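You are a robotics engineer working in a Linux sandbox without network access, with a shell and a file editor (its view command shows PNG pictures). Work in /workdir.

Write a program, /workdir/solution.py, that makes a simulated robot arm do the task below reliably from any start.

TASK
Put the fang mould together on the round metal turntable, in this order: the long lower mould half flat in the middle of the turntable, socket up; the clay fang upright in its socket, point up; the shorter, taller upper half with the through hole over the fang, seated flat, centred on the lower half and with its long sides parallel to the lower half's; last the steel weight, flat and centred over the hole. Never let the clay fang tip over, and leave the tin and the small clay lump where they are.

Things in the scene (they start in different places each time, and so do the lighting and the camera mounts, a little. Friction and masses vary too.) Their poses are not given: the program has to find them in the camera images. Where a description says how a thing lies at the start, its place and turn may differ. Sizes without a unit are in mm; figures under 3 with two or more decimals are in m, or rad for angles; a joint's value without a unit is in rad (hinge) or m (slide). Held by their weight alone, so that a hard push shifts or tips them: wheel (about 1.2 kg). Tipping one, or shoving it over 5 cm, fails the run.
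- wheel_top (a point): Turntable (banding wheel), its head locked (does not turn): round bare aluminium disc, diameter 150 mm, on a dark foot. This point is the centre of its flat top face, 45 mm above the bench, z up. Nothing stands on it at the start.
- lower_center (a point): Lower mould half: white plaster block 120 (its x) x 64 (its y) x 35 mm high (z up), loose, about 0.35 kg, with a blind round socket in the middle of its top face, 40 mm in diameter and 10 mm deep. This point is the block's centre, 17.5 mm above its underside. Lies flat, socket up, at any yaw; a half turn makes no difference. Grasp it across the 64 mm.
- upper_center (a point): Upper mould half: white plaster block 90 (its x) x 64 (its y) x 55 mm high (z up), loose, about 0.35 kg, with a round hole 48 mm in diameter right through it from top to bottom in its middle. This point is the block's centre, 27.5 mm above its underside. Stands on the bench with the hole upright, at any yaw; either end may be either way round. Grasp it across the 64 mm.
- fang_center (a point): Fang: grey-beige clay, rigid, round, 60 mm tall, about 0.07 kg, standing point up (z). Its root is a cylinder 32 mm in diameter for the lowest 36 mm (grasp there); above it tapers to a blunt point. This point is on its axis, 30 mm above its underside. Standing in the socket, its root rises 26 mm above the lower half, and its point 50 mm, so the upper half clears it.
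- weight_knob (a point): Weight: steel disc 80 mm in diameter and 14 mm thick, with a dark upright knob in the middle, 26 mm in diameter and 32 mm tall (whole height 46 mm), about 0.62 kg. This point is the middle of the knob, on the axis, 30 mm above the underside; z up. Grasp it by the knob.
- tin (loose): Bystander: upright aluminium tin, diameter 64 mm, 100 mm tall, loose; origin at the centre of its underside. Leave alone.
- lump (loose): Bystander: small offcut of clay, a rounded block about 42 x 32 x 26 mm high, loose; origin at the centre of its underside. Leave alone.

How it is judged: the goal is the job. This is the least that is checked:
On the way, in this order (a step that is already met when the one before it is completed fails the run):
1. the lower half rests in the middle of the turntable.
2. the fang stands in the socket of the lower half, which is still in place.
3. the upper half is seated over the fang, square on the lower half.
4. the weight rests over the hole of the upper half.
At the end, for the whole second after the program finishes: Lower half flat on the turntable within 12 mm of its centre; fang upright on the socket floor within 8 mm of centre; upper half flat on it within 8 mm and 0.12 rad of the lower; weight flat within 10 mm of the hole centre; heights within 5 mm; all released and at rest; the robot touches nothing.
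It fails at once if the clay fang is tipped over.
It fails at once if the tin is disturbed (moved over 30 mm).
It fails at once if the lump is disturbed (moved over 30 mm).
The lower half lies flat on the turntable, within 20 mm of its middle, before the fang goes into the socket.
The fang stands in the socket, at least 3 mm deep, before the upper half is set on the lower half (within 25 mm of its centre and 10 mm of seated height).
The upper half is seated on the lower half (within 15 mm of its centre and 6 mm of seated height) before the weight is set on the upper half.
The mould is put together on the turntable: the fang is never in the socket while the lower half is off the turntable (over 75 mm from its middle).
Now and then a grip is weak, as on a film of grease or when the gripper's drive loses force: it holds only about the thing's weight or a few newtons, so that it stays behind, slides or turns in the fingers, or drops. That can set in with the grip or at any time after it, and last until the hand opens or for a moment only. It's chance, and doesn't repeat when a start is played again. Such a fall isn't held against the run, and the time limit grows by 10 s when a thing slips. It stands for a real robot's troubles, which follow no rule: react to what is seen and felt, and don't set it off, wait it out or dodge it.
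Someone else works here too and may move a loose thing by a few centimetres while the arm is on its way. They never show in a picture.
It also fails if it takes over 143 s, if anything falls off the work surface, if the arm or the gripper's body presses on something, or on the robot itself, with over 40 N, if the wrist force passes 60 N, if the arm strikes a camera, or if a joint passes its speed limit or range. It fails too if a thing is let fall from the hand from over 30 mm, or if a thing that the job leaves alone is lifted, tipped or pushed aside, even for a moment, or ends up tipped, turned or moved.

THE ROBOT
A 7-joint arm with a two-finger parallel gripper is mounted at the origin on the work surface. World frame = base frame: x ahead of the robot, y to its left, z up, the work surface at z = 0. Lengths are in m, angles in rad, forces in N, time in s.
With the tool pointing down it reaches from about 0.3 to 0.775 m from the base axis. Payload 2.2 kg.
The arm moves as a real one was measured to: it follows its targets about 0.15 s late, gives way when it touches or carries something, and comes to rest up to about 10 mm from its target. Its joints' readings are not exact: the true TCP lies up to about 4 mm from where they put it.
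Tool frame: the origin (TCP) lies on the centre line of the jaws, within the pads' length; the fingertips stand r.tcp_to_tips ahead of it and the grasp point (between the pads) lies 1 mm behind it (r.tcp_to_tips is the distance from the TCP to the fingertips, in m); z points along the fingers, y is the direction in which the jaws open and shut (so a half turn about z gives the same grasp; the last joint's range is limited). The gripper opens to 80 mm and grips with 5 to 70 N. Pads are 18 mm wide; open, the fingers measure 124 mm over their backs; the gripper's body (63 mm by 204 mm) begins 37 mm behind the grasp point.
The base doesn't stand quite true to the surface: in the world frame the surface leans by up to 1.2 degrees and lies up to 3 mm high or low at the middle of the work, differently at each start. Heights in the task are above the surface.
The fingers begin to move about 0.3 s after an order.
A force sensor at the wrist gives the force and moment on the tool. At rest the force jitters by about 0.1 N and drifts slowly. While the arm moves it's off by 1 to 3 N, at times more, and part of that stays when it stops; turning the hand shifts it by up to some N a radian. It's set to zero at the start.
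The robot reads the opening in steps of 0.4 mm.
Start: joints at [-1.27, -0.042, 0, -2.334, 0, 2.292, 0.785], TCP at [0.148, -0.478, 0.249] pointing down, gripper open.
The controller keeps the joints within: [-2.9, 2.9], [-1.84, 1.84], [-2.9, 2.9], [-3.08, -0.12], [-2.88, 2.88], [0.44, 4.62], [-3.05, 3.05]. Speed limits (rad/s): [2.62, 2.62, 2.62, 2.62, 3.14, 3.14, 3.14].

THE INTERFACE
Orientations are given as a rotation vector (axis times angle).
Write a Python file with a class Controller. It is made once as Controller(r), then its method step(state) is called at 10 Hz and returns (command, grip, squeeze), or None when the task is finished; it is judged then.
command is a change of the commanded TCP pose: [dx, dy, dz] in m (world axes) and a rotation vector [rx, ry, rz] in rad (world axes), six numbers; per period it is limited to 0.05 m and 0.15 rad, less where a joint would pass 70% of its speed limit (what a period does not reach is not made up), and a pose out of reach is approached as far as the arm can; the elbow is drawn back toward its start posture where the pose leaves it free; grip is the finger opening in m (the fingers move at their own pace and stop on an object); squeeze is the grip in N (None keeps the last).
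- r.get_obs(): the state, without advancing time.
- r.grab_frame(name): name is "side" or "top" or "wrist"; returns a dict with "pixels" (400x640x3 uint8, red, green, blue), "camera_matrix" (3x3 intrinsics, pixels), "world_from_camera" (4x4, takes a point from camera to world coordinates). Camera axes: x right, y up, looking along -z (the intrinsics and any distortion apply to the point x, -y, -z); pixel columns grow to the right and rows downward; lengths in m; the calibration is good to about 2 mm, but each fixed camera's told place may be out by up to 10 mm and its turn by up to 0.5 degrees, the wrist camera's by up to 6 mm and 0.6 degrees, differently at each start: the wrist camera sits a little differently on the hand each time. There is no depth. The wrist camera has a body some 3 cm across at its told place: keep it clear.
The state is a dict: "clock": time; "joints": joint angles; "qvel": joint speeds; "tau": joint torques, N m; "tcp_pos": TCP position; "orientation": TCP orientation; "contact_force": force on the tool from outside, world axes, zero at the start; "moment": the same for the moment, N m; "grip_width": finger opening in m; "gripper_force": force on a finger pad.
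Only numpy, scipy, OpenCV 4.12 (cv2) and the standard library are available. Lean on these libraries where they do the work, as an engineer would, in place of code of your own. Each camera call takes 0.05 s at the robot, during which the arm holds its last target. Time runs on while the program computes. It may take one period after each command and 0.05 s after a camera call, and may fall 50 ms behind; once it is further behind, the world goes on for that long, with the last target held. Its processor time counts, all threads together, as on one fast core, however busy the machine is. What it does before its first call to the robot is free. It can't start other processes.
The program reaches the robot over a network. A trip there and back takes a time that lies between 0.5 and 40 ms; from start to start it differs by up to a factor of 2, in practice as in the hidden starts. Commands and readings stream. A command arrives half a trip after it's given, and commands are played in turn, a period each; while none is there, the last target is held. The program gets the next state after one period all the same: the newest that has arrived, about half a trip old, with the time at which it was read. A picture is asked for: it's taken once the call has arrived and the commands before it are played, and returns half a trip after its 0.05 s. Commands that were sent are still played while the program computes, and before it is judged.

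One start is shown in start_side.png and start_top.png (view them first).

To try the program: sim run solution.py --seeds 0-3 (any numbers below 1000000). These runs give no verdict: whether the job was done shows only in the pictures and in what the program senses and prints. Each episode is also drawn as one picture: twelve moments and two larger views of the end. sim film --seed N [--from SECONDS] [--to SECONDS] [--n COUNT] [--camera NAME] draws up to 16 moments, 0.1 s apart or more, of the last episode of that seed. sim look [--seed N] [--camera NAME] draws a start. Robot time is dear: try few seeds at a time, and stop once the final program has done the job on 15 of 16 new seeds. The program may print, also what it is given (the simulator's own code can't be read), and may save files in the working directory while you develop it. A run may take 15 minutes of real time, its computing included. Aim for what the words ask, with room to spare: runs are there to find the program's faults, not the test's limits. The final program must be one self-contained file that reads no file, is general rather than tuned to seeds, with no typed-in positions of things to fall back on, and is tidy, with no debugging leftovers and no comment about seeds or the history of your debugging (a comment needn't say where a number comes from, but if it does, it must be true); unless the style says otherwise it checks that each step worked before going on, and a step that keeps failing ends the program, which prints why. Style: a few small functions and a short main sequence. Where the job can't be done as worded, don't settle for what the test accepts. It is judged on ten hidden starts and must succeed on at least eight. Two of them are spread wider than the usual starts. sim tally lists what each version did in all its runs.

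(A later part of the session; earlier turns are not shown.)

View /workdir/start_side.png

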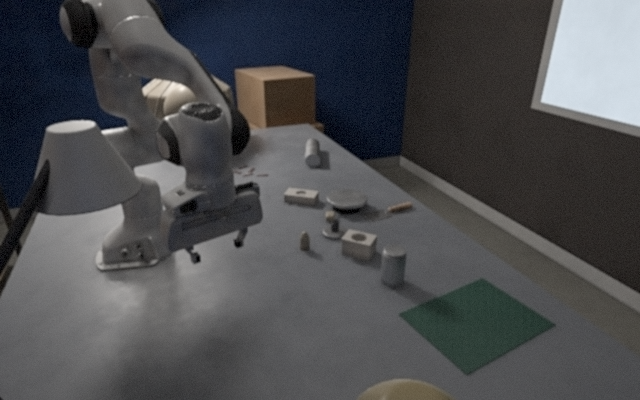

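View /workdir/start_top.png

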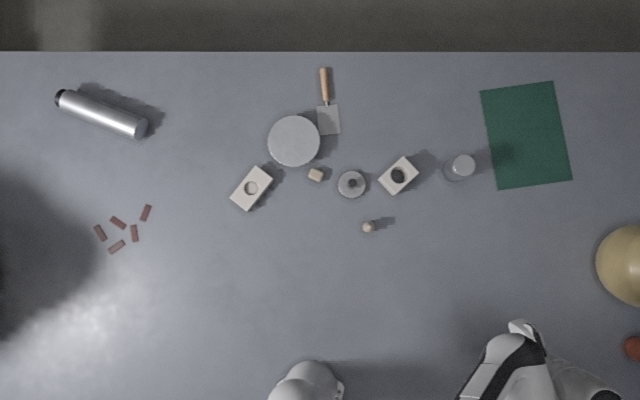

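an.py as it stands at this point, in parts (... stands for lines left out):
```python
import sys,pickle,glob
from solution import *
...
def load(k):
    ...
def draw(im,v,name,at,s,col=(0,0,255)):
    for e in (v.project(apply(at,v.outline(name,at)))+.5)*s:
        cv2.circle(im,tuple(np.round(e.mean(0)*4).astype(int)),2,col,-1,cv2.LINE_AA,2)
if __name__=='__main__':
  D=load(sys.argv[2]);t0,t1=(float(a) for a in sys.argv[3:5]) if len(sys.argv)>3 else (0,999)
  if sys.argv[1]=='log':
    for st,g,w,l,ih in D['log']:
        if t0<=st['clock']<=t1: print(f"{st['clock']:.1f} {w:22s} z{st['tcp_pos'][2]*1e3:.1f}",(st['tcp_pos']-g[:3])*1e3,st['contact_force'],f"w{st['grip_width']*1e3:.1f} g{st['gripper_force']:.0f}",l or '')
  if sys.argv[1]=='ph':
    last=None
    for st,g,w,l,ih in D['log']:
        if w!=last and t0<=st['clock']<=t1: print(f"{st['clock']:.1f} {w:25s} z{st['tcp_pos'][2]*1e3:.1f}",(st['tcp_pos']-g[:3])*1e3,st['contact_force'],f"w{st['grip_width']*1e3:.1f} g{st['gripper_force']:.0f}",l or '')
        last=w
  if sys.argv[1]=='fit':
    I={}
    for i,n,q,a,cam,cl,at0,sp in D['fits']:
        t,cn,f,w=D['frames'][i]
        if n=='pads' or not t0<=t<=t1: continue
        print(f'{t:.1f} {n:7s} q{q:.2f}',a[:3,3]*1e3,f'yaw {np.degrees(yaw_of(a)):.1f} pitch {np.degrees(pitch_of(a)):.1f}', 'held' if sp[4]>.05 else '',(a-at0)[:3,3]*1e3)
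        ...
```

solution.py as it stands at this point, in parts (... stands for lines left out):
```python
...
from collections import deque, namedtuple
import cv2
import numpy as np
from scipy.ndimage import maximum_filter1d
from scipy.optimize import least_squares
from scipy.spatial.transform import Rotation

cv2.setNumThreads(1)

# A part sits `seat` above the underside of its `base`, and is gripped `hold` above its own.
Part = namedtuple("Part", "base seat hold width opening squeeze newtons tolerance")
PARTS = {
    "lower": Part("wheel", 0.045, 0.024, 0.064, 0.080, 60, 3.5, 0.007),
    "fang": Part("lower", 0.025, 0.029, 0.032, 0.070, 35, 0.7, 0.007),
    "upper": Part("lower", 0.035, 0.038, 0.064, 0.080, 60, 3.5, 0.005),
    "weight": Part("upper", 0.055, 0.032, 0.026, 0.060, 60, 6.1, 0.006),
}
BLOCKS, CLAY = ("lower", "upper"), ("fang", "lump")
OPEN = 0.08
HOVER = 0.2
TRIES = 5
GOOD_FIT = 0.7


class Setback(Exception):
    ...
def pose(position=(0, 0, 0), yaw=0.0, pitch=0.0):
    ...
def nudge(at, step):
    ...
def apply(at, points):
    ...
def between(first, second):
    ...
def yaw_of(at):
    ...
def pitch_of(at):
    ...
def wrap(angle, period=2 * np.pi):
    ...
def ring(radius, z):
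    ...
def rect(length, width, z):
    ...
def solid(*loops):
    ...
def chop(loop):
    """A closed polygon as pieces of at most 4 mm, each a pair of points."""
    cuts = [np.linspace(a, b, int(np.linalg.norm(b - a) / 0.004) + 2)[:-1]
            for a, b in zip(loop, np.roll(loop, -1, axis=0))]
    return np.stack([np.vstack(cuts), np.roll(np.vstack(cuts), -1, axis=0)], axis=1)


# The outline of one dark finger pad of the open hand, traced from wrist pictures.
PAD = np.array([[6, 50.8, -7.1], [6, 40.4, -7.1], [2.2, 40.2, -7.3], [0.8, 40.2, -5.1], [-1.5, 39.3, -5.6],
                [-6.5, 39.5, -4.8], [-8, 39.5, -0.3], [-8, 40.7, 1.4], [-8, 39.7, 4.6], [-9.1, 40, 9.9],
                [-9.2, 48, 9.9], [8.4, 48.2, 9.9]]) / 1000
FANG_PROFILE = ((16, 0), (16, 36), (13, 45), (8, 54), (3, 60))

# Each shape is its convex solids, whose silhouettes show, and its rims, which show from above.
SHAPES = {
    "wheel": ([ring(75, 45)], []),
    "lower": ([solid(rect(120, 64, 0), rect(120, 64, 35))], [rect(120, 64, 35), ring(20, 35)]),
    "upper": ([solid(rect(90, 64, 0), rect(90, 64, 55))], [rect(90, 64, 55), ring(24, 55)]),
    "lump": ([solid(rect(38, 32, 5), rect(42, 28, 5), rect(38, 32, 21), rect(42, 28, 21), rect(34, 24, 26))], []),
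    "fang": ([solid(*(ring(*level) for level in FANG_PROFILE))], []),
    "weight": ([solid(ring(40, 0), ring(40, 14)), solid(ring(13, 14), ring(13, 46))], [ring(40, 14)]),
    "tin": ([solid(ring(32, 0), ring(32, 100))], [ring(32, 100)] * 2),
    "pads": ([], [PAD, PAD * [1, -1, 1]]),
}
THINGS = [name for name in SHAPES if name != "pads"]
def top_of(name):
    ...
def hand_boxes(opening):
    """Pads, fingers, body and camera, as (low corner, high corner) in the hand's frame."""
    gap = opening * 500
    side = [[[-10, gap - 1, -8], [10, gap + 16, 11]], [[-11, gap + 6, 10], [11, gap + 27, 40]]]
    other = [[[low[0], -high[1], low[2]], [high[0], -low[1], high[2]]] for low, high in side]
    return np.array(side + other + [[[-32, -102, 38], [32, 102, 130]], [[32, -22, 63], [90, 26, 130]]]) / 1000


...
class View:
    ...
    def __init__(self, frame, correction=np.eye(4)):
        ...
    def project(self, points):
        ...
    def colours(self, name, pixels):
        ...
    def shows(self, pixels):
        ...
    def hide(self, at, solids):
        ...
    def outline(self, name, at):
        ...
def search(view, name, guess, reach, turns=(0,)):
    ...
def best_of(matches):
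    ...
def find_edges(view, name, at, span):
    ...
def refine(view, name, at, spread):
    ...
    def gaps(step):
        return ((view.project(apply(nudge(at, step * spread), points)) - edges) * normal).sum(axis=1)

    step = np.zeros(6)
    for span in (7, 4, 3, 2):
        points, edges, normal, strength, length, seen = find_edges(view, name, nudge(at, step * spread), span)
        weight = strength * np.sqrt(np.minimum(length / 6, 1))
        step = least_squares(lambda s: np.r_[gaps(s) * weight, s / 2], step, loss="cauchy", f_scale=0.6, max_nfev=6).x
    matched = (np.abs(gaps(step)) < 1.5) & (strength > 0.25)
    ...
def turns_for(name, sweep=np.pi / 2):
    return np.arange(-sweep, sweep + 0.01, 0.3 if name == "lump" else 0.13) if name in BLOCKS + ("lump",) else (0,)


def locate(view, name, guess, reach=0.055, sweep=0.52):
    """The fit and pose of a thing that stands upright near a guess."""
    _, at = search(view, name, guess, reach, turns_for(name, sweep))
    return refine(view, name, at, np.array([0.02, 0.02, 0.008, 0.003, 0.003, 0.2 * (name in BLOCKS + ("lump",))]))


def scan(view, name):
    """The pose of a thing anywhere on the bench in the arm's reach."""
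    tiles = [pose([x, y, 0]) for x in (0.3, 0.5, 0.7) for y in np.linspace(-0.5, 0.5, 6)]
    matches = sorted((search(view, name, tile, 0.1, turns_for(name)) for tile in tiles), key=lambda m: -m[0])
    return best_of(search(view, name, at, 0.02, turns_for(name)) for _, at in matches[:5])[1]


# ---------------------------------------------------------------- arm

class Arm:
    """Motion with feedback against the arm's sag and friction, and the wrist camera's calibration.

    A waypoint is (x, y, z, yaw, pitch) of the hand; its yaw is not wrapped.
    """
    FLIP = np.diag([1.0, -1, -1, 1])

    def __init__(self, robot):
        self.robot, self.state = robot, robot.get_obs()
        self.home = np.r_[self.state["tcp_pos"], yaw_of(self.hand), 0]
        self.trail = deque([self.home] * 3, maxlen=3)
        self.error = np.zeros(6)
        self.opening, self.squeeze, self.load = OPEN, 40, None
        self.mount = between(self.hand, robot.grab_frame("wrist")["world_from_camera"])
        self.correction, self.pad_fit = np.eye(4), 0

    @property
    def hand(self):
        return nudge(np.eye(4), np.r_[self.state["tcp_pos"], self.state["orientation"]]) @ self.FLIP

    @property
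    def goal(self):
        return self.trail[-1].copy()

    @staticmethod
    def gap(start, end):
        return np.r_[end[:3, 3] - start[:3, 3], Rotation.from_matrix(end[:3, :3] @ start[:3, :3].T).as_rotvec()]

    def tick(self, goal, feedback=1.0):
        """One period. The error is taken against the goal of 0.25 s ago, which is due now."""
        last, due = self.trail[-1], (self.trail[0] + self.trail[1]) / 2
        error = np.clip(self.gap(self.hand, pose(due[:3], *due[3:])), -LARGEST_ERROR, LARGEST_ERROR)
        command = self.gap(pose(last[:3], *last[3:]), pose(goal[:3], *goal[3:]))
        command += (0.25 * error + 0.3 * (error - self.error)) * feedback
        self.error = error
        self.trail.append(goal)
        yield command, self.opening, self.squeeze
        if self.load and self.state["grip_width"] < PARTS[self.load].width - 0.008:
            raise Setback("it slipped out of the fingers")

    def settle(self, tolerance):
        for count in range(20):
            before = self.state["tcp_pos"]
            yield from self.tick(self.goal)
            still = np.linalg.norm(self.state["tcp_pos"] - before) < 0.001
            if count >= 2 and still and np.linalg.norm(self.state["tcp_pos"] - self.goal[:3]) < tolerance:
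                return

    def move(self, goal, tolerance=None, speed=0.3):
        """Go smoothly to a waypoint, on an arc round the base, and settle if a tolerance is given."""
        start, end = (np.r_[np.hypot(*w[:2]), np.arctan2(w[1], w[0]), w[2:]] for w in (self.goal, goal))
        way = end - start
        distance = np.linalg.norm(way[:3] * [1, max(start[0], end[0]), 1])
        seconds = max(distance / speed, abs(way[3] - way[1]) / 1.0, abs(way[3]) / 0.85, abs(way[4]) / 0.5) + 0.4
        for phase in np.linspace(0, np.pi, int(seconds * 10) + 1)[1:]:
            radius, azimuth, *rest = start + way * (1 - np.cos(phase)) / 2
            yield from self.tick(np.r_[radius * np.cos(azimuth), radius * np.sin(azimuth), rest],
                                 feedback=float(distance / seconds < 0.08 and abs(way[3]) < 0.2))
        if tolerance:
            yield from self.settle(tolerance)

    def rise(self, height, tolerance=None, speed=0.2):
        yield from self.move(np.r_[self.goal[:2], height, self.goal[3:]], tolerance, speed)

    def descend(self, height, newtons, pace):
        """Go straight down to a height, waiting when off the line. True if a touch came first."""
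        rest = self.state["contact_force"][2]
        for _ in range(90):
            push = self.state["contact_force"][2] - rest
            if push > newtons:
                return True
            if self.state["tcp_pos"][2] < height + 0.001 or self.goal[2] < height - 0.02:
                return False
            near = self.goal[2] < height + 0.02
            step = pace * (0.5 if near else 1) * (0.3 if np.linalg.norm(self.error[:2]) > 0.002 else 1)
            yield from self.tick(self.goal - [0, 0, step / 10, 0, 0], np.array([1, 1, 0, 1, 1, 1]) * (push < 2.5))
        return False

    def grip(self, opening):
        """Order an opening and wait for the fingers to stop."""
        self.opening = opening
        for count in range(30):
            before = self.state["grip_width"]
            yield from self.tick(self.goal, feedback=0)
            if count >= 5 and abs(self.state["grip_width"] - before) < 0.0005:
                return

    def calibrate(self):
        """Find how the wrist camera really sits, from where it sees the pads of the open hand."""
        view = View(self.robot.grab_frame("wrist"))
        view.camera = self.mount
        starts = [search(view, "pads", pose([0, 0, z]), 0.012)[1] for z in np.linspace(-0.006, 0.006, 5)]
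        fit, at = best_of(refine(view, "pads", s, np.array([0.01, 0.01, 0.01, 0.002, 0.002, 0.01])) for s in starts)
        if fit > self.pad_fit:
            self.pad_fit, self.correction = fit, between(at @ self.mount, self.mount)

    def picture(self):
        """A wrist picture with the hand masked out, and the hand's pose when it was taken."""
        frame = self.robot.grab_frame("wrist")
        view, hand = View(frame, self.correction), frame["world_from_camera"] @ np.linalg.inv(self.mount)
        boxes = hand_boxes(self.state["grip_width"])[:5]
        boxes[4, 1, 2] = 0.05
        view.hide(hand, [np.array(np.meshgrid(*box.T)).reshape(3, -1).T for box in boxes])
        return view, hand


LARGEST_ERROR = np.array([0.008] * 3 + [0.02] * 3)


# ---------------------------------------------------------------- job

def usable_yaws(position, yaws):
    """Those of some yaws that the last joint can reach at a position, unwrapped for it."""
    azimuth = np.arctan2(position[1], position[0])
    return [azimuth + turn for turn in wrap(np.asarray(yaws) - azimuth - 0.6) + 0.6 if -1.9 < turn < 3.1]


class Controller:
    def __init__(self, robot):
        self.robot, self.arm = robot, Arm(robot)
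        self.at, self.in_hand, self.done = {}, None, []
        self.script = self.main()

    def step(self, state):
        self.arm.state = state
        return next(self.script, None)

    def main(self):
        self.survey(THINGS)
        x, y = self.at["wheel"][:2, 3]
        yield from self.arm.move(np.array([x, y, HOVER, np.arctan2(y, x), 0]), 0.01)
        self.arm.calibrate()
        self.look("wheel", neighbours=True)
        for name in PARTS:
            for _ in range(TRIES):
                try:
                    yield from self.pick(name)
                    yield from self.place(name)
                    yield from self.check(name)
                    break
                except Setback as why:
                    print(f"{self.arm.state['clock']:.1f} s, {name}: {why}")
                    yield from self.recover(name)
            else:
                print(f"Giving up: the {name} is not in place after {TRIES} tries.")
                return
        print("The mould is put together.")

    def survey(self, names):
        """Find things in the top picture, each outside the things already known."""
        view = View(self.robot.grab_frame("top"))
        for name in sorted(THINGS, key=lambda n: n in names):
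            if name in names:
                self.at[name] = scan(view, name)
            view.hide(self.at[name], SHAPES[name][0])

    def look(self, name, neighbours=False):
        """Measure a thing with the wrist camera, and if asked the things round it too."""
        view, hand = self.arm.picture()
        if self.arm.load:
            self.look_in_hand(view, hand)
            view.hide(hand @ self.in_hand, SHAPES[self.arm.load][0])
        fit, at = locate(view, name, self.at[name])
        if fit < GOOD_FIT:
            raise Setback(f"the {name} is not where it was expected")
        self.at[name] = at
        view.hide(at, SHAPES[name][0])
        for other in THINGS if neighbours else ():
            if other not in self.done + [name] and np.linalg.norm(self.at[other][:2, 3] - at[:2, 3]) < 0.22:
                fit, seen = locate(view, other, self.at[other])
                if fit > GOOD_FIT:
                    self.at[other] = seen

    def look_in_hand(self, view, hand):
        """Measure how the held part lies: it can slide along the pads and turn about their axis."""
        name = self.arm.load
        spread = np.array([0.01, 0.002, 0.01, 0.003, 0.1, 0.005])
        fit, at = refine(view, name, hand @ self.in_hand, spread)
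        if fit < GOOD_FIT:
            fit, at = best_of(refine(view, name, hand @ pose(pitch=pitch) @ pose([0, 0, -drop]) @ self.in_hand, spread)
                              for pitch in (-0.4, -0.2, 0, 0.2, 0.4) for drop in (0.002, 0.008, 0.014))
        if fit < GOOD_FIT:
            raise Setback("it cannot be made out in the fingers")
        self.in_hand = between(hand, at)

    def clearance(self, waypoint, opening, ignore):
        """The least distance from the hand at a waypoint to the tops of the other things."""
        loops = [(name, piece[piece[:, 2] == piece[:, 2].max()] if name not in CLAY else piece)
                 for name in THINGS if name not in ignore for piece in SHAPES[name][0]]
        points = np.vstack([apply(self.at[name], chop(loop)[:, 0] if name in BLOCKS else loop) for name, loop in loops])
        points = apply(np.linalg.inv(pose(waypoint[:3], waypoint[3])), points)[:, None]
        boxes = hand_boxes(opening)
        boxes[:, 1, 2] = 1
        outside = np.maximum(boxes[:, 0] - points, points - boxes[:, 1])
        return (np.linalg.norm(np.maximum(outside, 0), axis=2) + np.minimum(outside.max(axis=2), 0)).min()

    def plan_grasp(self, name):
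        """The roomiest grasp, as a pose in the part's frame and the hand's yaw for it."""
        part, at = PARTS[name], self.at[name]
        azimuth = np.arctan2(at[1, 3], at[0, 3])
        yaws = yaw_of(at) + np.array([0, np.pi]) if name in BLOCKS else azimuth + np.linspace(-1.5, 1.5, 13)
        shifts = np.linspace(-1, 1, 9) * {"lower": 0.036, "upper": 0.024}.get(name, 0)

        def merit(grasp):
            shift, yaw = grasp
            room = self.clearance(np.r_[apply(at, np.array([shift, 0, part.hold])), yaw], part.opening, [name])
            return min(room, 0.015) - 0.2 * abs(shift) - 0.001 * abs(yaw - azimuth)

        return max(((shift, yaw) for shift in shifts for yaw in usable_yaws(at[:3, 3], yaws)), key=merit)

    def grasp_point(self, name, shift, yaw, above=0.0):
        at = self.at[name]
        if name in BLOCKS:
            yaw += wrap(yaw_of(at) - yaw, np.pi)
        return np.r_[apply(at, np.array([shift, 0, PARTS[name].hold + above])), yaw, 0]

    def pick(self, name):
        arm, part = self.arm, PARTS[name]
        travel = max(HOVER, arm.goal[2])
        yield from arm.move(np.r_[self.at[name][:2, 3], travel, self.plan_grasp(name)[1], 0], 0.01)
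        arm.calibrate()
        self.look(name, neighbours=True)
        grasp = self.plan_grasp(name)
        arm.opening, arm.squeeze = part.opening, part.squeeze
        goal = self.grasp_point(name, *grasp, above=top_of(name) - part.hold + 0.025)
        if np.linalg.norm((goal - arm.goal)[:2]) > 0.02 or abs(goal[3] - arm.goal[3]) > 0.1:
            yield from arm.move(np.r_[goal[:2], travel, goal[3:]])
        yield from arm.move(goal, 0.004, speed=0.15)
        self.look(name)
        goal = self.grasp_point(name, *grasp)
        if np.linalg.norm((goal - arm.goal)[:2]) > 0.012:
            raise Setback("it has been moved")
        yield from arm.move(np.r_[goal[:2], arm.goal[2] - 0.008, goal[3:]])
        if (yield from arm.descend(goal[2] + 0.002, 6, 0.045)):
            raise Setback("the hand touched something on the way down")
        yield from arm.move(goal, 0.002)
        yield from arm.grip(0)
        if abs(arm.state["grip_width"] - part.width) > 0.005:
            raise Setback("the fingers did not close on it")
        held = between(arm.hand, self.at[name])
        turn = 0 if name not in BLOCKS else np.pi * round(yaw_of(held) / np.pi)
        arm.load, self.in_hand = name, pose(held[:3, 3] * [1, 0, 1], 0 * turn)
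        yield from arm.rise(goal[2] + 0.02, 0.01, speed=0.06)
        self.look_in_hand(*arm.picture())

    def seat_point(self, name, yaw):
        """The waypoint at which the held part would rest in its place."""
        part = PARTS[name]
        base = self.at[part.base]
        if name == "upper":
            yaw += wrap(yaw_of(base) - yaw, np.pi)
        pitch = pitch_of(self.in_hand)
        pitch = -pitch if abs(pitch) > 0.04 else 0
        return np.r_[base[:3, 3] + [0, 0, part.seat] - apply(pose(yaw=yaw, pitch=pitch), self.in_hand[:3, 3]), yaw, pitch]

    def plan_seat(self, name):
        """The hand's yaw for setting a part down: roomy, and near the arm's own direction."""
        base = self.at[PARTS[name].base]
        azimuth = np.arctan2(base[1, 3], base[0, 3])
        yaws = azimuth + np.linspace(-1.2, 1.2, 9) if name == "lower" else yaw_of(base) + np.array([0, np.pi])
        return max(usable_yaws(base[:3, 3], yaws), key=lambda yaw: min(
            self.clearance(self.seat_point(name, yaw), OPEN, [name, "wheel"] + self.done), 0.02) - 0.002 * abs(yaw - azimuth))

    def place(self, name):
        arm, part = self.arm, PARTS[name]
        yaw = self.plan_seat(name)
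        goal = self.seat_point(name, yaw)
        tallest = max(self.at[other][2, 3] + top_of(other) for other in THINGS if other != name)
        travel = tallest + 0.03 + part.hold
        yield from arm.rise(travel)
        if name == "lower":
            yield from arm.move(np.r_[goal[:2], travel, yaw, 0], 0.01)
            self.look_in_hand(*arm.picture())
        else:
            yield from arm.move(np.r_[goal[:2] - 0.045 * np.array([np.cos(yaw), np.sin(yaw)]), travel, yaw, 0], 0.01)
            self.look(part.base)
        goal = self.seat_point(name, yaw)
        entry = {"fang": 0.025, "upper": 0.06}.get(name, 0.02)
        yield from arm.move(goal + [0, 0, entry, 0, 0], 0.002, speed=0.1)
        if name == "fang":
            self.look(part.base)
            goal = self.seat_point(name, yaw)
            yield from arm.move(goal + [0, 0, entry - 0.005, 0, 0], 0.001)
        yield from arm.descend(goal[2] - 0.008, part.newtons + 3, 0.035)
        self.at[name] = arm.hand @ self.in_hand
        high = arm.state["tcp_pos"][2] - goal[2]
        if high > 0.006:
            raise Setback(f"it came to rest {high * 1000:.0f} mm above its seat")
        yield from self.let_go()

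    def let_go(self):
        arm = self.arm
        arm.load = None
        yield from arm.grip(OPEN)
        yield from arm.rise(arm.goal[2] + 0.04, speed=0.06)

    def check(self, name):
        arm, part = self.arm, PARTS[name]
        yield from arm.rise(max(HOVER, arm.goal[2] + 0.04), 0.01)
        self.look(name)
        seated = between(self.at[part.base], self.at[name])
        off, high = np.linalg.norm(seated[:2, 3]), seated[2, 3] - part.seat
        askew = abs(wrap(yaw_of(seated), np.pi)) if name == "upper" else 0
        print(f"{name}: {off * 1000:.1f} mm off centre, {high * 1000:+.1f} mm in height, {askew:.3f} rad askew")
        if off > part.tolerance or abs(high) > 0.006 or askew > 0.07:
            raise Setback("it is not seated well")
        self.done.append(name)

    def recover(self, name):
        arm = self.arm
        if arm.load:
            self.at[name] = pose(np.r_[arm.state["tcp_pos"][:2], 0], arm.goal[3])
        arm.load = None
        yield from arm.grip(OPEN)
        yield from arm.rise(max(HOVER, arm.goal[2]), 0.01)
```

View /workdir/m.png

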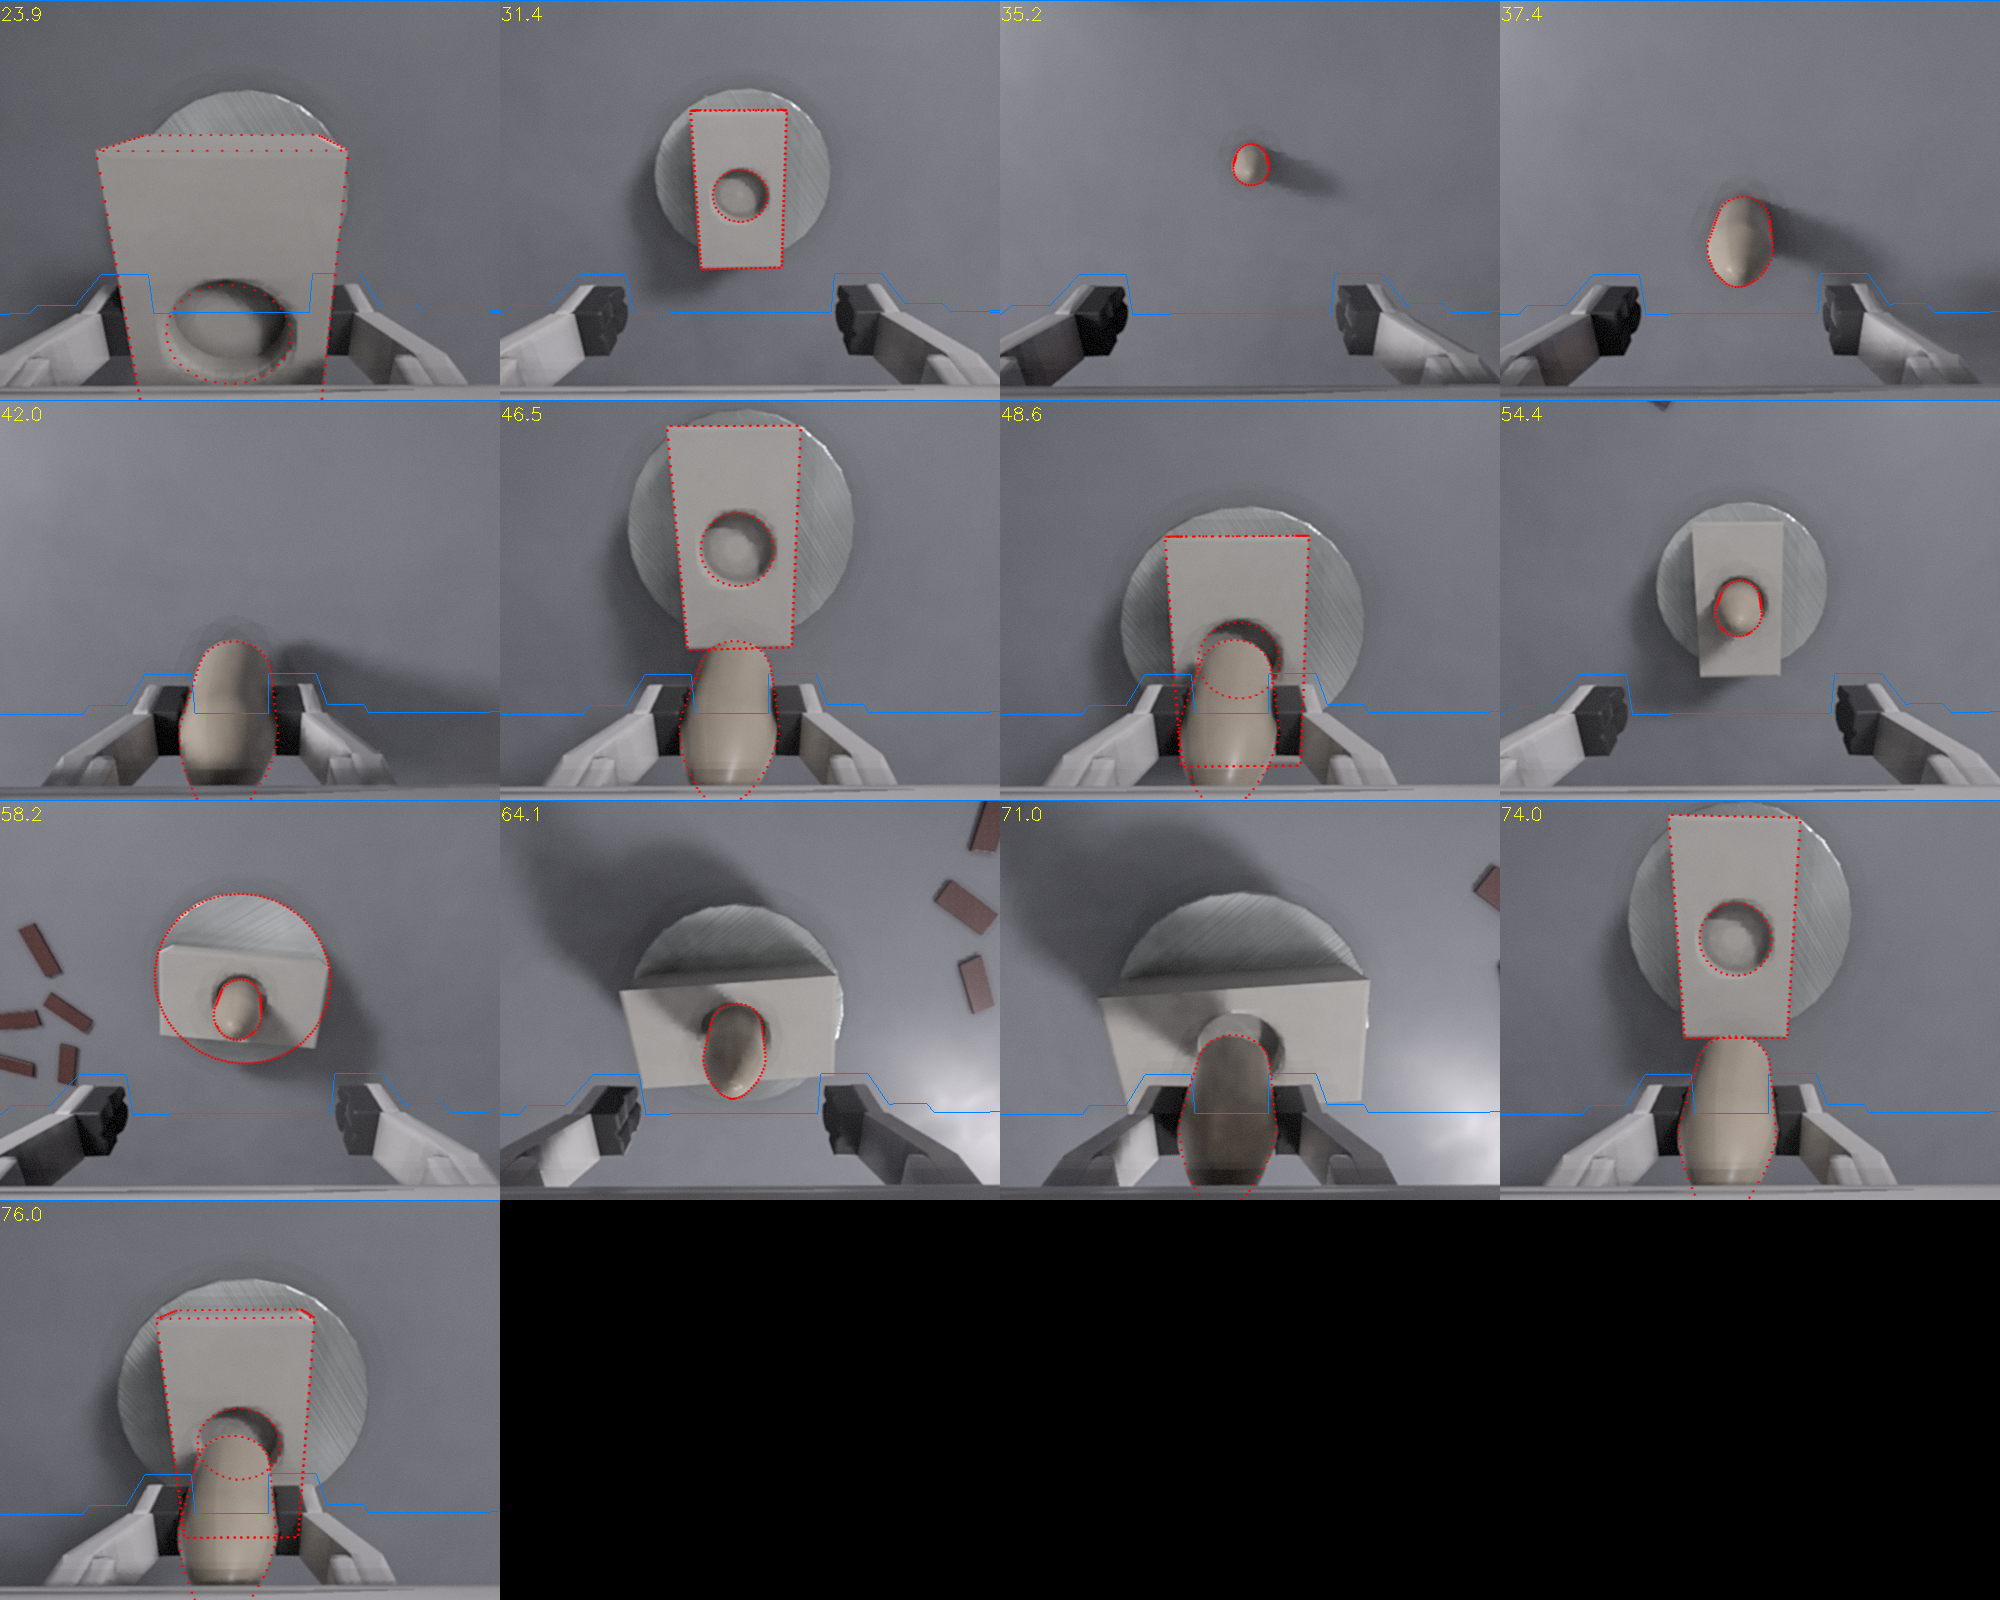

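```bash
cd /workdir; python3 - <<'E'
s=open('solution.py').read()
def rep(a,b):
    global s
    assert a in s,a
    s=s.replace(a,b)
rep('''        step = least_squares(lambda s: np.r_[gaps(s) * weight, s / 2], step, loss="cauchy", f_scale=0.6, max_nfev=6).x
''','''        step = least_squares(lambda s: np.r_[weight * np.arctan(gaps(s)), s], step, max_nfev=8).x
''')
open('solution.py','w').write(s)
E
cat > t7.py <<'E'
from an import *
import solution as S
def run(names):
  for k in ('0243','7712'):
    D=load(k);o=''
    for i,n,q,a,cam,cl,at0,sp in D['fits']:
        if n not in names: continue
        t,cn,f,w=D['frames'][i];v=View(f);v.camera=cam
        held=sp[4]>.05
        sp=np.array([.01,.002,.01,.003,.003,.003] if held else [.02,.02,.01,.003,.003,0])
        st=min(D['log'],key=lambda l:abs(l[0]['clock']-t))[0]
        q,b=refine(v,n,pose(a[:3,3],yaw_of(a)),sp)
        o+=f" {t:.0f}:{'h' if held else ''}{(b[2,3]-(st['tcp_pos'][2] if held else 0))*1e3:.1f}({q:.2f})"
    print(k,o)
  print()
for k in ('0243','7712'):
    L=load(k)['log']
    for a,b in zip(L,L[1:]):
        if a[3]!=b[3]: print(k,a[3],b[3],round(a[0]['clock'],1),round(a[0]['tcp_pos'][2]*1e3,1))
run(['lower'])
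for P in [((16, 0), (16, 36), (13, 45), (8, 54), (3, 60)),((15.6, 0), (15.6, 36), (12.5, 45), (7.5, 54), (3, 59.5)),((15.6, 0), (15.6, 36), (11.5, 46), (6.5, 55), (2.5, 60)),((15.6, 0), (15.6, 36), (14.2,44),(11,52), (6.5,58), (2.5, 60))]:
    SHAPES['fang']=([solid(*(ring(*l) for l in P))],[]);print(P);run(['fang'])
for r,k in((40,13),(39.3,12.7),(39,12.5)):
    SHAPES['weight']=([solid(ring(r, 0), ring(r, 14)), solid(ring(k, 14), ring(k, 46))], [ring(r, 14)]);print(r);run(['weight'])
for r in (75,74.3):
    SHAPES['wheel']=([ring(r,45)],[]);run(['wheel'])
E
python3 t7.py
```

```text
0243 None lower 13.2 28.0
0243 lower None 21.5 71.4
0243 None fang 32.8 27.2
0243 fang None 42.6 100.3
0243 None upper 54.6 46.0
0243 upper None 66.7 120.3
0243 None weight 79.5 34.9
0243 weight None 89.7 166.1
7712 None lower 18.2 26.5
7712 lower None 28.1 75.9
7712 None fang 40.8 32.1
7712 fang None 51.3 102.1
7712 None fang 69.8 100.0
7712 fang None 79.3 101.5
7712 None upper 92.8 38.7
7712 upper None 103.5 123.9
7712 None weight 117.4 27.6
7712 weight None 127.9 170.6
0243  8:7.2(0.92) 10:5.3(0.94) 15:h-22.9(0.87) 18:h-23.0(0.83) 24:48.7(0.91) 37:47.9(0.96) 39:48.2(0.76) 61:47.7(0.81)
7712  12:3.2(0.99) 14:2.8(0.86) 20:h-24.1(0.88) 24:h-24.0(0.86) 31:50.5(0.93) 47:49.6(0.87) 49:49.0(0.80) 74:49.6(0.93) 76:49.8(0.63) 98:49.8(0.71)

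((16, 0), (16, 36), (13, 45), (8, 54), (3, 60))
0243  6:-4.8(0.80) 26:-7.6(1.00) 28:-0.9(1.00) 34:h-25.6(0.91) 37:h-25.7(0.83) 39:h-26.5(0.81) 46:68.5(0.93)
7712  35:-3.7(0.93) 37:4.0(0.98) 42:h-27.1(0.93) 47:h-26.8(0.69) 49:h-24.6(0.58) 54:67.3(0.80) 58:69.1(0.86) 64:74.2(0.77) 71:h-25.2(0.87) 74:h-25.4(0.96) 76:h-25.9(0.83) 82:67.4(0.71)

((15.6, 0), (15.6, 36), (12.5, 45), (7.5, 54), (3, 59.5))
0243  6:-2.0(0.81) 26:-2.9(1.00) 28:2.1(1.00) 34:h-23.9(0.84) 37:h-24.0(0.83) 39:h-24.9(0.86) 46:72.7(0.93)
7712  35:1.1(0.93) 37:6.7(0.96) 42:h-25.1(0.88) 47:h-25.0(0.77) 49:h-22.9(0.54) 54:69.2(0.82) 58:73.1(0.86) 64:77.6(0.81) 71:h-23.2(0.91) 74:h-23.3(0.92) 76:h-23.8(0.83) 82:70.6(0.58)

((15.6, 0), (15.6, 36), (11.5, 46), (6.5, 55), (2.5, 60))
0243  6:-1.7(0.80) 26:-2.9(1.00) 28:3.1(1.00) 34:h-23.1(0.84) 37:h-23.0(0.85) 39:h-24.1(0.84) 46:73.6(0.95)
7712  35:1.1(0.93) 37:7.5(0.98) 42:h-24.4(0.91) 47:h-24.1(0.71) 49:h-24.1(0.54) 54:64.3(0.76) 58:73.2(0.88) 64:77.5(0.73) 71:h-22.3(0.88) 74:h-22.6(0.89) 76:h-23.1(0.86) 82:69.0(0.74)

((15.6, 0), (15.6, 36), (14.2, 44), (11, 52), (6.5, 58), (2.5, 60))
0243  6:-7.4(0.77) 26:-6.3(0.98) 28:-3.1(0.94) 34:h-24.6(0.60) 37:h-26.6(0.59) 39:h-25.0(0.69) 46:74.9(0.83)
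7712  35:-2.4(0.93) 37:-0.2(0.76) 42:h-25.1(0.70) 47:h-27.7(0.59) 49:h-26.3(0.70) 54:68.1(0.84) 58:72.5(0.79) 64:74.7(0.89) 71:h-27.1(0.67) 74:h-26.8(0.79) 76:h-23.1(0.68) 82:65.4(0.57)

40
0243  72:-0.5(0.85) 74:3.5(0.82) 81:h-30.7(0.70) 85:h-30.5(0.68) 93:133.9(0.79)
7712  12:-6.5(0.88) 110:-6.6(0.91) 112:-3.5(0.79) 119:h-28.7(0.61) 123:h-28.3(0.53) 131:135.0(0.86)

39.3
0243  72:4.1(0.84) 74:5.7(0.80) 81:h-29.6(0.64) 85:h-29.5(0.72) 93:136.5(0.78)
7712  12:-1.7(0.87) 110:-1.8(0.93) 112:-1.1(0.80) 119:h-27.0(0.59) 123:h-27.2(0.49) 131:138.0(0.86)

39
0243  72:6.1(0.84) 74:6.8(0.78) 81:h-29.0(0.66) 85:h-28.9(0.70) 93:137.7(0.78)
7712  12:0.6(0.88) 110:0.3(0.93) 112:0.0(0.81) 119:h-26.3(0.59) 123:h-26.6(0.49) 131:139.4(0.88)

0243  6:0.2(0.98) 26:3.8(0.91)
7712  8:1.4(0.90) 58:3.0(0.73)

0243  6:2.4(0.98) 26:6.0(0.91)
7712  8:3.5(0.90) 58:5.1(0.71)
```

```bash
cd /workdir; python3 - <<'E'
s=open('solution.py').read()
def rep(a,b):
    global s
    assert a in s,a
    s=s.replace(a,b)
rep('FANG_PROFILE = ((16, 0), (16, 36), (13, 45), (8, 54), (3, 60))','FANG_PROFILE = ((15.7, 0), (15.7, 36), (12.6, 45), (7.6, 54), (3, 59.7))')
rep('ring(75, 45)','ring(74.2, 45)')
rep('[solid(ring(40, 0), ring(40, 14)), solid(ring(13, 14), ring(13, 46))], [ring(40, 14)]','[solid(ring(39.3, 0), ring(39.3, 14)), solid(ring(12.7, 14), ring(12.7, 46))], [ring(39.3, 14)]')
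rep("which show from above.\n","which show from above.\n# Round things are given a little under size, as they appear in pictures.\n")
rep("np.array([0.02, 0.02, 0.008, 0.003, 0.003, 0.2 * (name in BLOCKS + (\"lump\",))]))","np.array([0.02, 0.02, 0.01, 0.005, 0.005, 0.2 * (name in OBLONG)]))")
rep('if name in BLOCKS + ("lump",) else','if name in OBLONG else')
rep('BLOCKS, CLAY = ("lower", "upper"), ("fang", "lump")','BLOCKS, CLAY, OBLONG = ("lower", "upper"), ("fang", "lump"), ("lower", "upper", "lump")')
rep('squeeze newtons tolerance','squeeze touch tolerance')
rep('60, 3.5, 0.007','60, 4.5, 0.007');rep('60, 3.5, 0.005','60, 4.5, 0.005');rep('35, 0.7','35, 3.0');rep('60, 6.1','60, 6.5')
s=s[:s.index('# ---------------------------------------------------------------- arm')]
s+='''# ---------------------------------------------------------------- arm

def gap(start, end):
    """The shift and the rotation vector, in world axes, that take one pose to another."""
    return np.r_[end[:3, 3] - start[:3, 3], Rotation.from_matrix(end[:3, :3] @ start[:3, :3].T).as_rotvec()]


def pose_at(waypoint):
    return pose(waypoint[:3], *waypoint[3:])


class Arm:
    """Motion with feedback against the arm's sag and friction, and the wrist camera on it.

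    A waypoint is (x, y, z, yaw, pitch) of the hand; its yaw is not wrapped.
    """

    def __init__(self, robot):
        self.robot, self.state = robot, robot.get_obs()
        self.home = np.r_[self.state["tcp_pos"], yaw_of(self.hand), 0]
        self.trail = deque([self.home] * 3, maxlen=3)
        self.error, self.steered, self.kick = np.zeros(6), np.zeros(6), np.zeros(3)
        self.opening, self.squeeze, self.load = OPEN, 40, None
        self.mount = between(self.hand, robot.grab_frame("wrist")["world_from_camera"])
        self.correction, self.pad_fit = np.eye(4), 0

    @property
    def hand(self):
        return nudge(np.eye(4), np.r_[self.state["tcp_pos"], self.state["orientation"]]) @ np.diag([1, -1, -1, 1])

    @property
    def goal(self):
        return self.trail[-1].copy()

    def tick(self, goal, steer=True, steer_height=True):
        """One period. The arm should by now be at the goal of 0.25 s ago; errors across the path are fed back."""
        self.error = gap(self.hand, pose_at((self.trail[0] + self.trail[1]) / 2))
        command = gap(pose_at(self.goal), pose_at(goal))
        motion = gap(pose_at(self.trail[0]), pose_at(goal))
        error = self.error.copy()
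        for axes, slow, limit in ((slice(0, 3), 0.005, 0.008), (slice(3, 6), 0.01, 0.02)):
            error[axes] -= motion[axes] * (motion[axes] @ error[axes]) / (motion[axes] @ motion[axes] + slow ** 2)
            error[axes] = np.clip(error[axes], -limit, limit)
        error[2] *= steer_height
        if steer and np.linalg.norm(motion[:2]) < 0.04:
            command += 0.25 * error + 0.3 * (error - self.steered)
            self.steered = error
        command[:3] += self.kick
        self.kick = np.zeros(3)
        self.trail.append(goal)
        yield command, self.opening, self.squeeze
        if self.load and self.state["grip_width"] < PARTS[self.load].width - 0.008:
            self.load = None
            raise Setback("it slipped out of the fingers")

    def pause(self, periods=3, **steering):
        for _ in range(periods):
            yield from self.tick(self.goal, **steering)

    def move(self, goal, speed=0.3):
        """Go smoothly to a waypoint, on an arc round the base."""
        start, end = (np.r_[np.hypot(*w[:2]), np.arctan2(w[1], w[0]), w[2:]] for w in (self.goal, goal))
        way = end - start
        distance = np.linalg.norm(way[:3] * [1, max(start[0], end[0]), 1])
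        seconds = max(distance / speed, abs(way[3] - way[1]), abs(way[3]) / 0.85, abs(way[4]) / 0.5)
        for phase in np.linspace(0, np.pi, int(10 * np.hypot(seconds, 1.2 * np.sqrt(seconds))) + 2)[1:]:
            radius, azimuth, *rest = start + way * (1 - np.cos(phase)) / 2
            yield from self.tick(np.r_[radius * np.cos(azimuth), radius * np.sin(azimuth), rest])

    def rise(self, height, speed=0.25):
        if height > self.goal[2]:
            yield from self.move(np.r_[self.goal[:2], height, self.goal[3:]], speed)

    def lift(self, distance):
        """Leave the end of a descent. Joint friction reverses, which would swing the hand outward."""
        self.kick += np.r_[-0.006 * self.goal[:2] / np.linalg.norm(self.goal[:2]), 0.004]
        yield from self.rise(self.goal[2] + distance, speed=0.1)

    def descend(self, goal, pace, touch, creep=0.0):
        """Go down onto a waypoint without reversing, the last `creep` slowly. True if a touch came first."""
        rest, speed = self.state["contact_force"][2], 0
        for _ in range(100):
            push = self.state["contact_force"][2] - rest
            left = self.goal[2] - min(self.error[2], 0.004) - goal[2]
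            if push > touch:
                return True
            if left < 0.0005 or self.goal[2] < goal[2] - 0.025:
                break
            off_line = np.linalg.norm(self.error[:2]) > max(0.0015, 0.1 * (left - creep))
            speed = min(speed + 0.04, pace, 0.018 + 4 * max(left - creep, 0)) * (0.5 if off_line else 1)
            step = np.clip(goal - self.goal, -SIDESTEP, SIDESTEP)
            step[2] = -min(speed / 10, left)
            yield from self.tick(self.goal + step, steer=push < 3, steer_height=False)
        yield from self.pause(steer_height=False)
        return False

    def grip(self, opening):
        """Order an opening and wait for the fingers to stop."""
        self.opening = opening
        for count in range(30):
            before = self.state["grip_width"]
            yield from self.tick(self.goal, steer=False)
            if count >= 5 and abs(self.state["grip_width"] - before) < 0.0005:
                return

    def calibrate(self):
        """Find how the wrist camera really sits, from where it sees the pads of the open hand."""
        view = View(self.robot.grab_frame("wrist"))
        view.camera = self.mount
        starts = [search(view, "pads", pose([0, 0, z]), 0.012)[1] for z in np.linspace(-0.006, 0.006, 5)]
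        fit, at = best_of(refine(view, "pads", s, np.array([0.01, 0.01, 0.01, 0.002, 0.002, 0.01])) for s in starts)
        if fit > self.pad_fit:
            self.pad_fit, self.correction = fit, between(at @ self.mount, self.mount)

    def picture(self):
        """A wrist picture with the hand masked out, and the hand's pose when it was taken."""
        frame = self.robot.grab_frame("wrist")
        view, hand = View(frame, self.correction), frame["world_from_camera"] @ np.linalg.inv(self.mount)
        boxes = hand_boxes(self.state["grip_width"])[:5]
        view.hide(hand, [np.array(np.meshgrid(*box.T)).reshape(3, -1).T for box in boxes])
        return view, hand


SIDESTEP = np.array([0.004, 0.004, 0, 0.03, 0.03])


# ---------------------------------------------------------------- job

def usable_yaws(position, yaws):
    """Those of some yaws that the last joint can reach at a position, unwrapped for it."""
    azimuth = np.arctan2(position[1], position[0])
    return [azimuth + turn for turn in wrap(np.asarray(yaws) - azimuth - 0.6) + 0.6 if -1.9 < turn < 3.1]


class Controller:
    def __init__(self, robot):
        self.robot, self.arm = robot, Arm(robot)
        self.at, self.in_hand, self.done = {}, None, []
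        self.script = self.main()

    def step(self, state):
        self.arm.state = state
        return next(self.script, None)

    def main(self):
        self.survey(THINGS)
        x, y = self.at["wheel"][:2, 3]
        yield from self.arm.move(np.array([x, y, HOVER, np.arctan2(y, x), 0]))
        yield from self.arm.pause()
        self.arm.calibrate()
        self.look("wheel", neighbours=True)
        for name in PARTS:
            for _ in range(TRIES):
                try:
                    yield from self.pick(name)
                    yield from self.place(name)
                    yield from self.check(name)
                    break
                except Setback as why:
                    print(f"{self.arm.state['clock']:.1f} s, {name}: {why}")
                    yield from self.recover(name)
            else:
                print(f"Giving up: the {name} is not in place after {TRIES} tries.")
                return
        print("The mould is put together.")

    def survey(self, names):
        """Find things in the top picture, each outside the things already known."""
        view = View(self.robot.grab_frame("top"))
        for name in sorted(THINGS, key=lambda n: n in names):
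            if name in names:
                self.at[name] = scan(view, name)
            view.hide(self.at[name], SHAPES[name][0])

    def look(self, name, neighbours=False):
        """Measure a thing with the wrist camera, and if asked the things round it too."""
        view, hand = self.arm.picture()
        if self.arm.load:
            self.look_in_hand(view, hand)
            view.hide(hand @ self.in_hand, SHAPES[self.arm.load][0])
        fit, at = locate(view, name, self.at[name])
        if fit < GOOD_FIT:
            raise Setback(f"the {name} is not where it was expected")
        self.at[name] = at
        view.hide(at, SHAPES[name][0])
        for other in THINGS[1:] if neighbours else ():
            if other not in self.done + [name] and np.linalg.norm(self.at[other][:2, 3] - at[:2, 3]) < 0.22:
                fit, seen = locate(view, other, self.at[other])
                if fit > GOOD_FIT:
                    self.at[other] = seen

    def look_in_hand(self, view, hand):
        """Measure how the held part lies: it can slide along the pads, and a block can turn about their axis."""
        name = self.arm.load
        spread = np.array([0.005, 0.002, 0.005, 0.003, 0.1 if name in BLOCKS else 0.005, 0.005])
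        fit, at = refine(view, name, hand @ self.in_hand, spread)
        if fit < GOOD_FIT:
            fit, at = best_of(refine(view, name, hand @ pose(pitch=pitch) @ pose([0, 0, -drop]) @ self.in_hand, spread)
                              for pitch in ((-0.4, -0.2, 0, 0.2, 0.4) if name in BLOCKS else (0,)) for drop in (0, 0.006, 0.012))
        if fit > 0.5:
            self.in_hand = between(hand, at)

    def clearance(self, waypoint, opening, ignore):
        """The least distance from the hand at a waypoint to the tops of the other things."""
        loops = [(name, piece[piece[:, 2] == piece[:, 2].max()] if name not in CLAY else piece)
                 for name in THINGS if name not in ignore for piece in SHAPES[name][0]]
        points = np.vstack([apply(self.at[name], chop(loop)[:, 0] if name in BLOCKS else loop) for name, loop in loops])
        points = apply(np.linalg.inv(pose(waypoint[:3], waypoint[3])), points)[:, None]
        boxes = hand_boxes(opening)
        boxes[:, 1, 2] = 1
        outside = np.maximum(boxes[:, 0] - points, points - boxes[:, 1])
        return (np.linalg.norm(np.maximum(outside, 0), axis=2) + np.minimum(outside.max(axis=2), 0)).min()

    def plan_grasp(self, name):
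        """The roomiest grasp, as a shift along the part and the hand's yaw."""
        part, at = PARTS[name], self.at[name]
        azimuth = np.arctan2(at[1, 3], at[0, 3])
        yaws = yaw_of(at) + np.array([0, np.pi]) if name in BLOCKS else azimuth + np.linspace(-1.5, 1.5, 13)
        shifts = np.linspace(-1, 1, 9) * {"lower": 0.036, "upper": 0.024}[name] if name in BLOCKS else (0,)

        def merit(grasp):
            shift, yaw = grasp
            room = self.clearance(self.grasp_point(name, shift, yaw), part.opening, [name] + self.done)
            return min(room, 0.015) - 0.2 * abs(shift) - 0.001 * abs(yaw - azimuth) - 0.0005 * abs(yaw - self.arm.goal[3])

        return max(((shift, yaw) for shift in shifts for yaw in usable_yaws(at[:3, 3], yaws)), key=merit)

    def grasp_point(self, name, shift, yaw, above=0.0):
        at = self.at[name]
        if name in BLOCKS:
            yaw += wrap(yaw_of(at) - yaw, np.pi)
        return np.r_[apply(at, np.array([shift, 0, PARTS[name].hold])) + [0, 0, above], yaw, 0]

    def pick(self, name):
        arm, part = self.arm, PARTS[name]
        travel = max(HOVER, arm.goal[2])
        yield from arm.move(np.r_[self.at[name][:2, 3], travel, self.plan_grasp(name)[1], 0])
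        yield from arm.pause()
        arm.calibrate()
        self.look(name, neighbours=True)
        grasp = self.plan_grasp(name)
        arm.opening, arm.squeeze = part.opening, part.squeeze
        goal = self.grasp_point(name, *grasp, above=top_of(name) - part.hold + 0.025)
        if np.linalg.norm((goal - arm.goal)[:2]) > 0.015 or abs(goal[3] - arm.goal[3]) > 0.1:
            yield from arm.move(np.r_[goal[:2], travel, goal[3:]])
        if (yield from arm.descend(goal, 0.18, 8)):
            raise Setback("the hand touched something on the way down")
        self.look(name)
        goal = self.grasp_point(name, *grasp)
        if np.linalg.norm((goal - arm.goal)[:2]) > 0.008:
            raise Setback("it has been moved")
        if (yield from arm.descend(goal, 0.06, 6)):
            raise Setback("the hand touched something on the way down")
        yield from arm.grip(0)
        if abs(arm.state["grip_width"] - part.width) > 0.005:
            raise Setback("the fingers did not close on it")
        arm.load, self.in_hand = name, pose(between(arm.hand, self.at[name])[:3, 3] * [1, 0, 1])
        arm.kick[2] += 0.001 * part.touch
        yield from arm.lift(0.02)
        yield from arm.pause()
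        self.look_in_hand(*arm.picture())

    def seat_point(self, name, yaw):
        """The waypoint at which the held part would rest in its place."""
        part = PARTS[name]
        base = self.at[part.base]
        if name == "upper":
            yaw += wrap(yaw_of(base) - yaw, np.pi)
        pitch = pitch_of(self.in_hand)
        pitch = -pitch if abs(pitch) > 0.03 else 0
        return np.r_[base[:3, 3] + [0, 0, part.seat] - apply(pose(yaw=yaw, pitch=pitch), self.in_hand[:3, 3]), yaw, pitch]

    def plan_seat(self, name):
        """The hand's yaw for setting a part down: roomy, and near the arm's own direction."""
        base = self.at[PARTS[name].base]
        azimuth = np.arctan2(base[1, 3], base[0, 3])
        yaws = azimuth + np.linspace(-1.2, 1.2, 9) if name == "lower" else yaw_of(base) + np.array([0, np.pi])
        return max(usable_yaws(base[:3, 3], yaws), key=lambda yaw: min(
            self.clearance(self.seat_point(name, yaw), OPEN, [name, "wheel"] + self.done), 0.02) - 0.002 * abs(yaw - azimuth))

    def place(self, name):
        arm, part = self.arm, PARTS[name]
        yaw = self.plan_seat(name)
        goal = self.seat_point(name, yaw)
        tallest = max(self.at[other][2, 3] + top_of(other) for other in THINGS if other != name)
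        travel = tallest + 0.035 + part.hold
        yield from arm.rise(travel)
        if name != "lower":
            back = 0.045 if name != "fang" else 0.025
            yield from arm.move(np.r_[goal[:2] - back * np.array([np.cos(yaw), np.sin(yaw)]), travel, yaw, 0])
            yield from arm.pause()
            self.look(part.base)
            goal = self.seat_point(name, yaw)
        yield from arm.move(np.r_[goal[:2], travel, goal[3:]], speed=0.3 if name == "lower" else 0.15)
        entry = {"fang": 0.024, "upper": 0.055}.get(name, 0.02)
        if (yield from arm.descend(goal + [0, 0, entry, 0, 0], 0.1, 6)):
            raise Setback("it touched something on the way down")
        if name == "fang":
            self.look(part.base)
        else:
            self.look_in_hand(*arm.picture())
        goal = self.seat_point(name, yaw)
        yield from arm.descend(goal - [0, 0, 0.012, 0, 0], 0.05, part.touch, creep=0.025 if name == "fang" else 0.014)
        self.at[name] = arm.hand @ self.in_hand
        high = arm.state["tcp_pos"][2] - goal[2]
        print(f"contact {high * 1000:.1f}", (arm.state["tcp_pos"] - goal[:3]) * 1000)
        if high > 0.006:
            raise Setback(f"it came to rest {high * 1000:.0f} mm above its seat")
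        yield from self.let_go()

    def let_go(self):
        arm = self.arm
        arm.load = None
        arm.kick[2] += 0.003
        yield from arm.grip(OPEN)
        yield from arm.lift(0.04)

    def check(self, name):
        arm, part = self.arm, PARTS[name]
        yield from arm.rise(max(HOVER, arm.goal[2] + 0.04))
        yield from arm.pause()
        self.look(name)
        seated = between(self.at[part.base], self.at[name])
        off, high = np.linalg.norm(seated[:2, 3]), seated[2, 3] - part.seat
        askew = abs(wrap(yaw_of(seated), np.pi)) if name == "upper" else 0
        print(f"{name}: {off * 1000:.1f} mm off centre, {high * 1000:+.1f} mm in height, {askew:.3f} rad askew")
        if off > part.tolerance or high > 0.006 or askew > 0.07:
            raise Setback("it is not seated well")
        self.done.append(name)

    def recover(self, name):
        arm = self.arm
        if arm.opening == 0:
            self.at[name] = pose(np.r_[arm.state["tcp_pos"][:2], 0], arm.goal[3])
        arm.load = None
        yield from arm.grip(OPEN)
        yield from arm.rise(HOVER)
'''
rep("[[[-32, -102, 38], [32, 102, 130]], [[32, -22, 63], [90, 26, 130]]]) / 1000","[[[-21, -102, 38], [21, 102, 42]], [[-32, -102, 38], [32, 102, 130]],\n                                    [[32, -22, 63], [90, 26, 130]]]) / 1000")
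open('solution.py','w').write(s)
E
sed -i "s/'held' if sp\[4\]>.05/'held' if sp[1]<.005/" an.py
cat solution.py devtail.py > dev.py; sim run dev.py --seeds 2-5
```

```text
seed 2: ran (77.98 s, 3.99 s of it while the program computed)
  peaks (forces smoothed over 0.04 s; joint_speed as a share of its limit): {'wrist_N': 7.6, 'joint_speed': 0.36}; upsets: ['lower was moved 19 mm at 7.7 s']
  printed:
    contact 0.2 [-0.8  0.   0.2]
    lower: 1.1 mm off centre, +0.0 mm in height, 0.000 rad askew
    contact 3.0 [ 0.2 -0.2  3. ]
    fang: 0.9 mm off centre, +0.6 mm in height, 0.000 rad askew
    contact 1.0 [0.  0.3 1. ]
    upper: 0.6 mm off centre, +1.2 mm in height, 0.001 rad askew
    contact -0.8 [ 0.2 -0.  -0.8]
    weight: 1.4 mm off centre, -3.6 mm in height, 0.000 rad askew
    The mould is put together.
    data/r1799219994373250344.pk
seed 3: ran (73.06 s, 4.22 s of it while the program computed)
  peaks (forces smoothed over 0.04 s; joint_speed as a share of its limit): {'wrist_N': 8.23, 'joint_speed': 0.32}; upsets: ['lower was moved 25 mm at 8.7 s']
  printed:
    contact 2.2 [-1.8  0.2  2.2]
    lower: 1.1 mm off centre, +2.3 mm in height, 0.000 rad askew
    contact -0.7 [ 0.5 -0.2 -0.7]
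    fang: 0.4 mm off centre, -1.5 mm in height, 0.000 rad askew
    contact -0.3 [ 0.2 -0.  -0.3]
    upper: 1.1 mm off centre, -1.1 mm in height, 0.001 rad askew
    contact -1.0 [ 0.8 -0.4 -1. ]
    weight: 1.4 mm off centre, -0.8 mm in height, 0.000 rad askew
    The mould is put together.
    data/r1799219994285448511.pk
seed 4: ran (74.86 s, 4.28 s of it while the program computed)
  peaks (forces smoothed over 0.04 s; joint_speed as a share of its limit): {'wrist_N': 8.89, 'joint_speed': 0.35}
  printed:
    contact 0.9 [ 0.6 -0.1  0.9]
    lower: 1.2 mm off centre, +0.7 mm in height, 0.000 rad askew
    contact -0.5 [ 0.3  0.  -0.5]
    fang: 1.5 mm off centre, -3.7 mm in height, 0.000 rad askew
    contact -0.3 [ 0.4 -0.3 -0.3]
    upper: 0.9 mm off centre, +0.4 mm in height, 0.001 rad askew
    contact -0.5 [ 2.  -1.1 -0.5]
    weight: 2.8 mm off centre, +0.4 mm in height, 0.000 rad askew
    The mould is put together.
    data/r1799219994192637504.pk
seed 5: ran (32.48 s, 3.99 s of it while the program computed)
  peaks (forces smoothed over 0.04 s; joint_speed as a share of its limit): {'wrist_N': 7.26, 'joint_speed': 0.23}
  printed:
    contact 6.4 [0.1 0.1 6.4]
    24.1 s, lower: it came to rest 6 mm above its seat
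    26.8 s, lower: the lower is not where it was expected
    27.9 s, lower: the lower is not where it was expected
    29.1 s, lower: the lower is not where it was expected
    30.4 s, lower: the lower is not where it was expected
    Giving up: the lower is not in place after 5 tries.
    data/r1799219994294900988.pk
seed 2 drawn, picture: /workdir/pics/film_29_2.png
seed 3 drawn, picture: /workdir/pics/film_29_3.png
seed 4 drawn, picture: /workdir/pics/film_29_4.png
seed 5 drawn, picture: /workdir/pics/film_29_5.png
4 run
```

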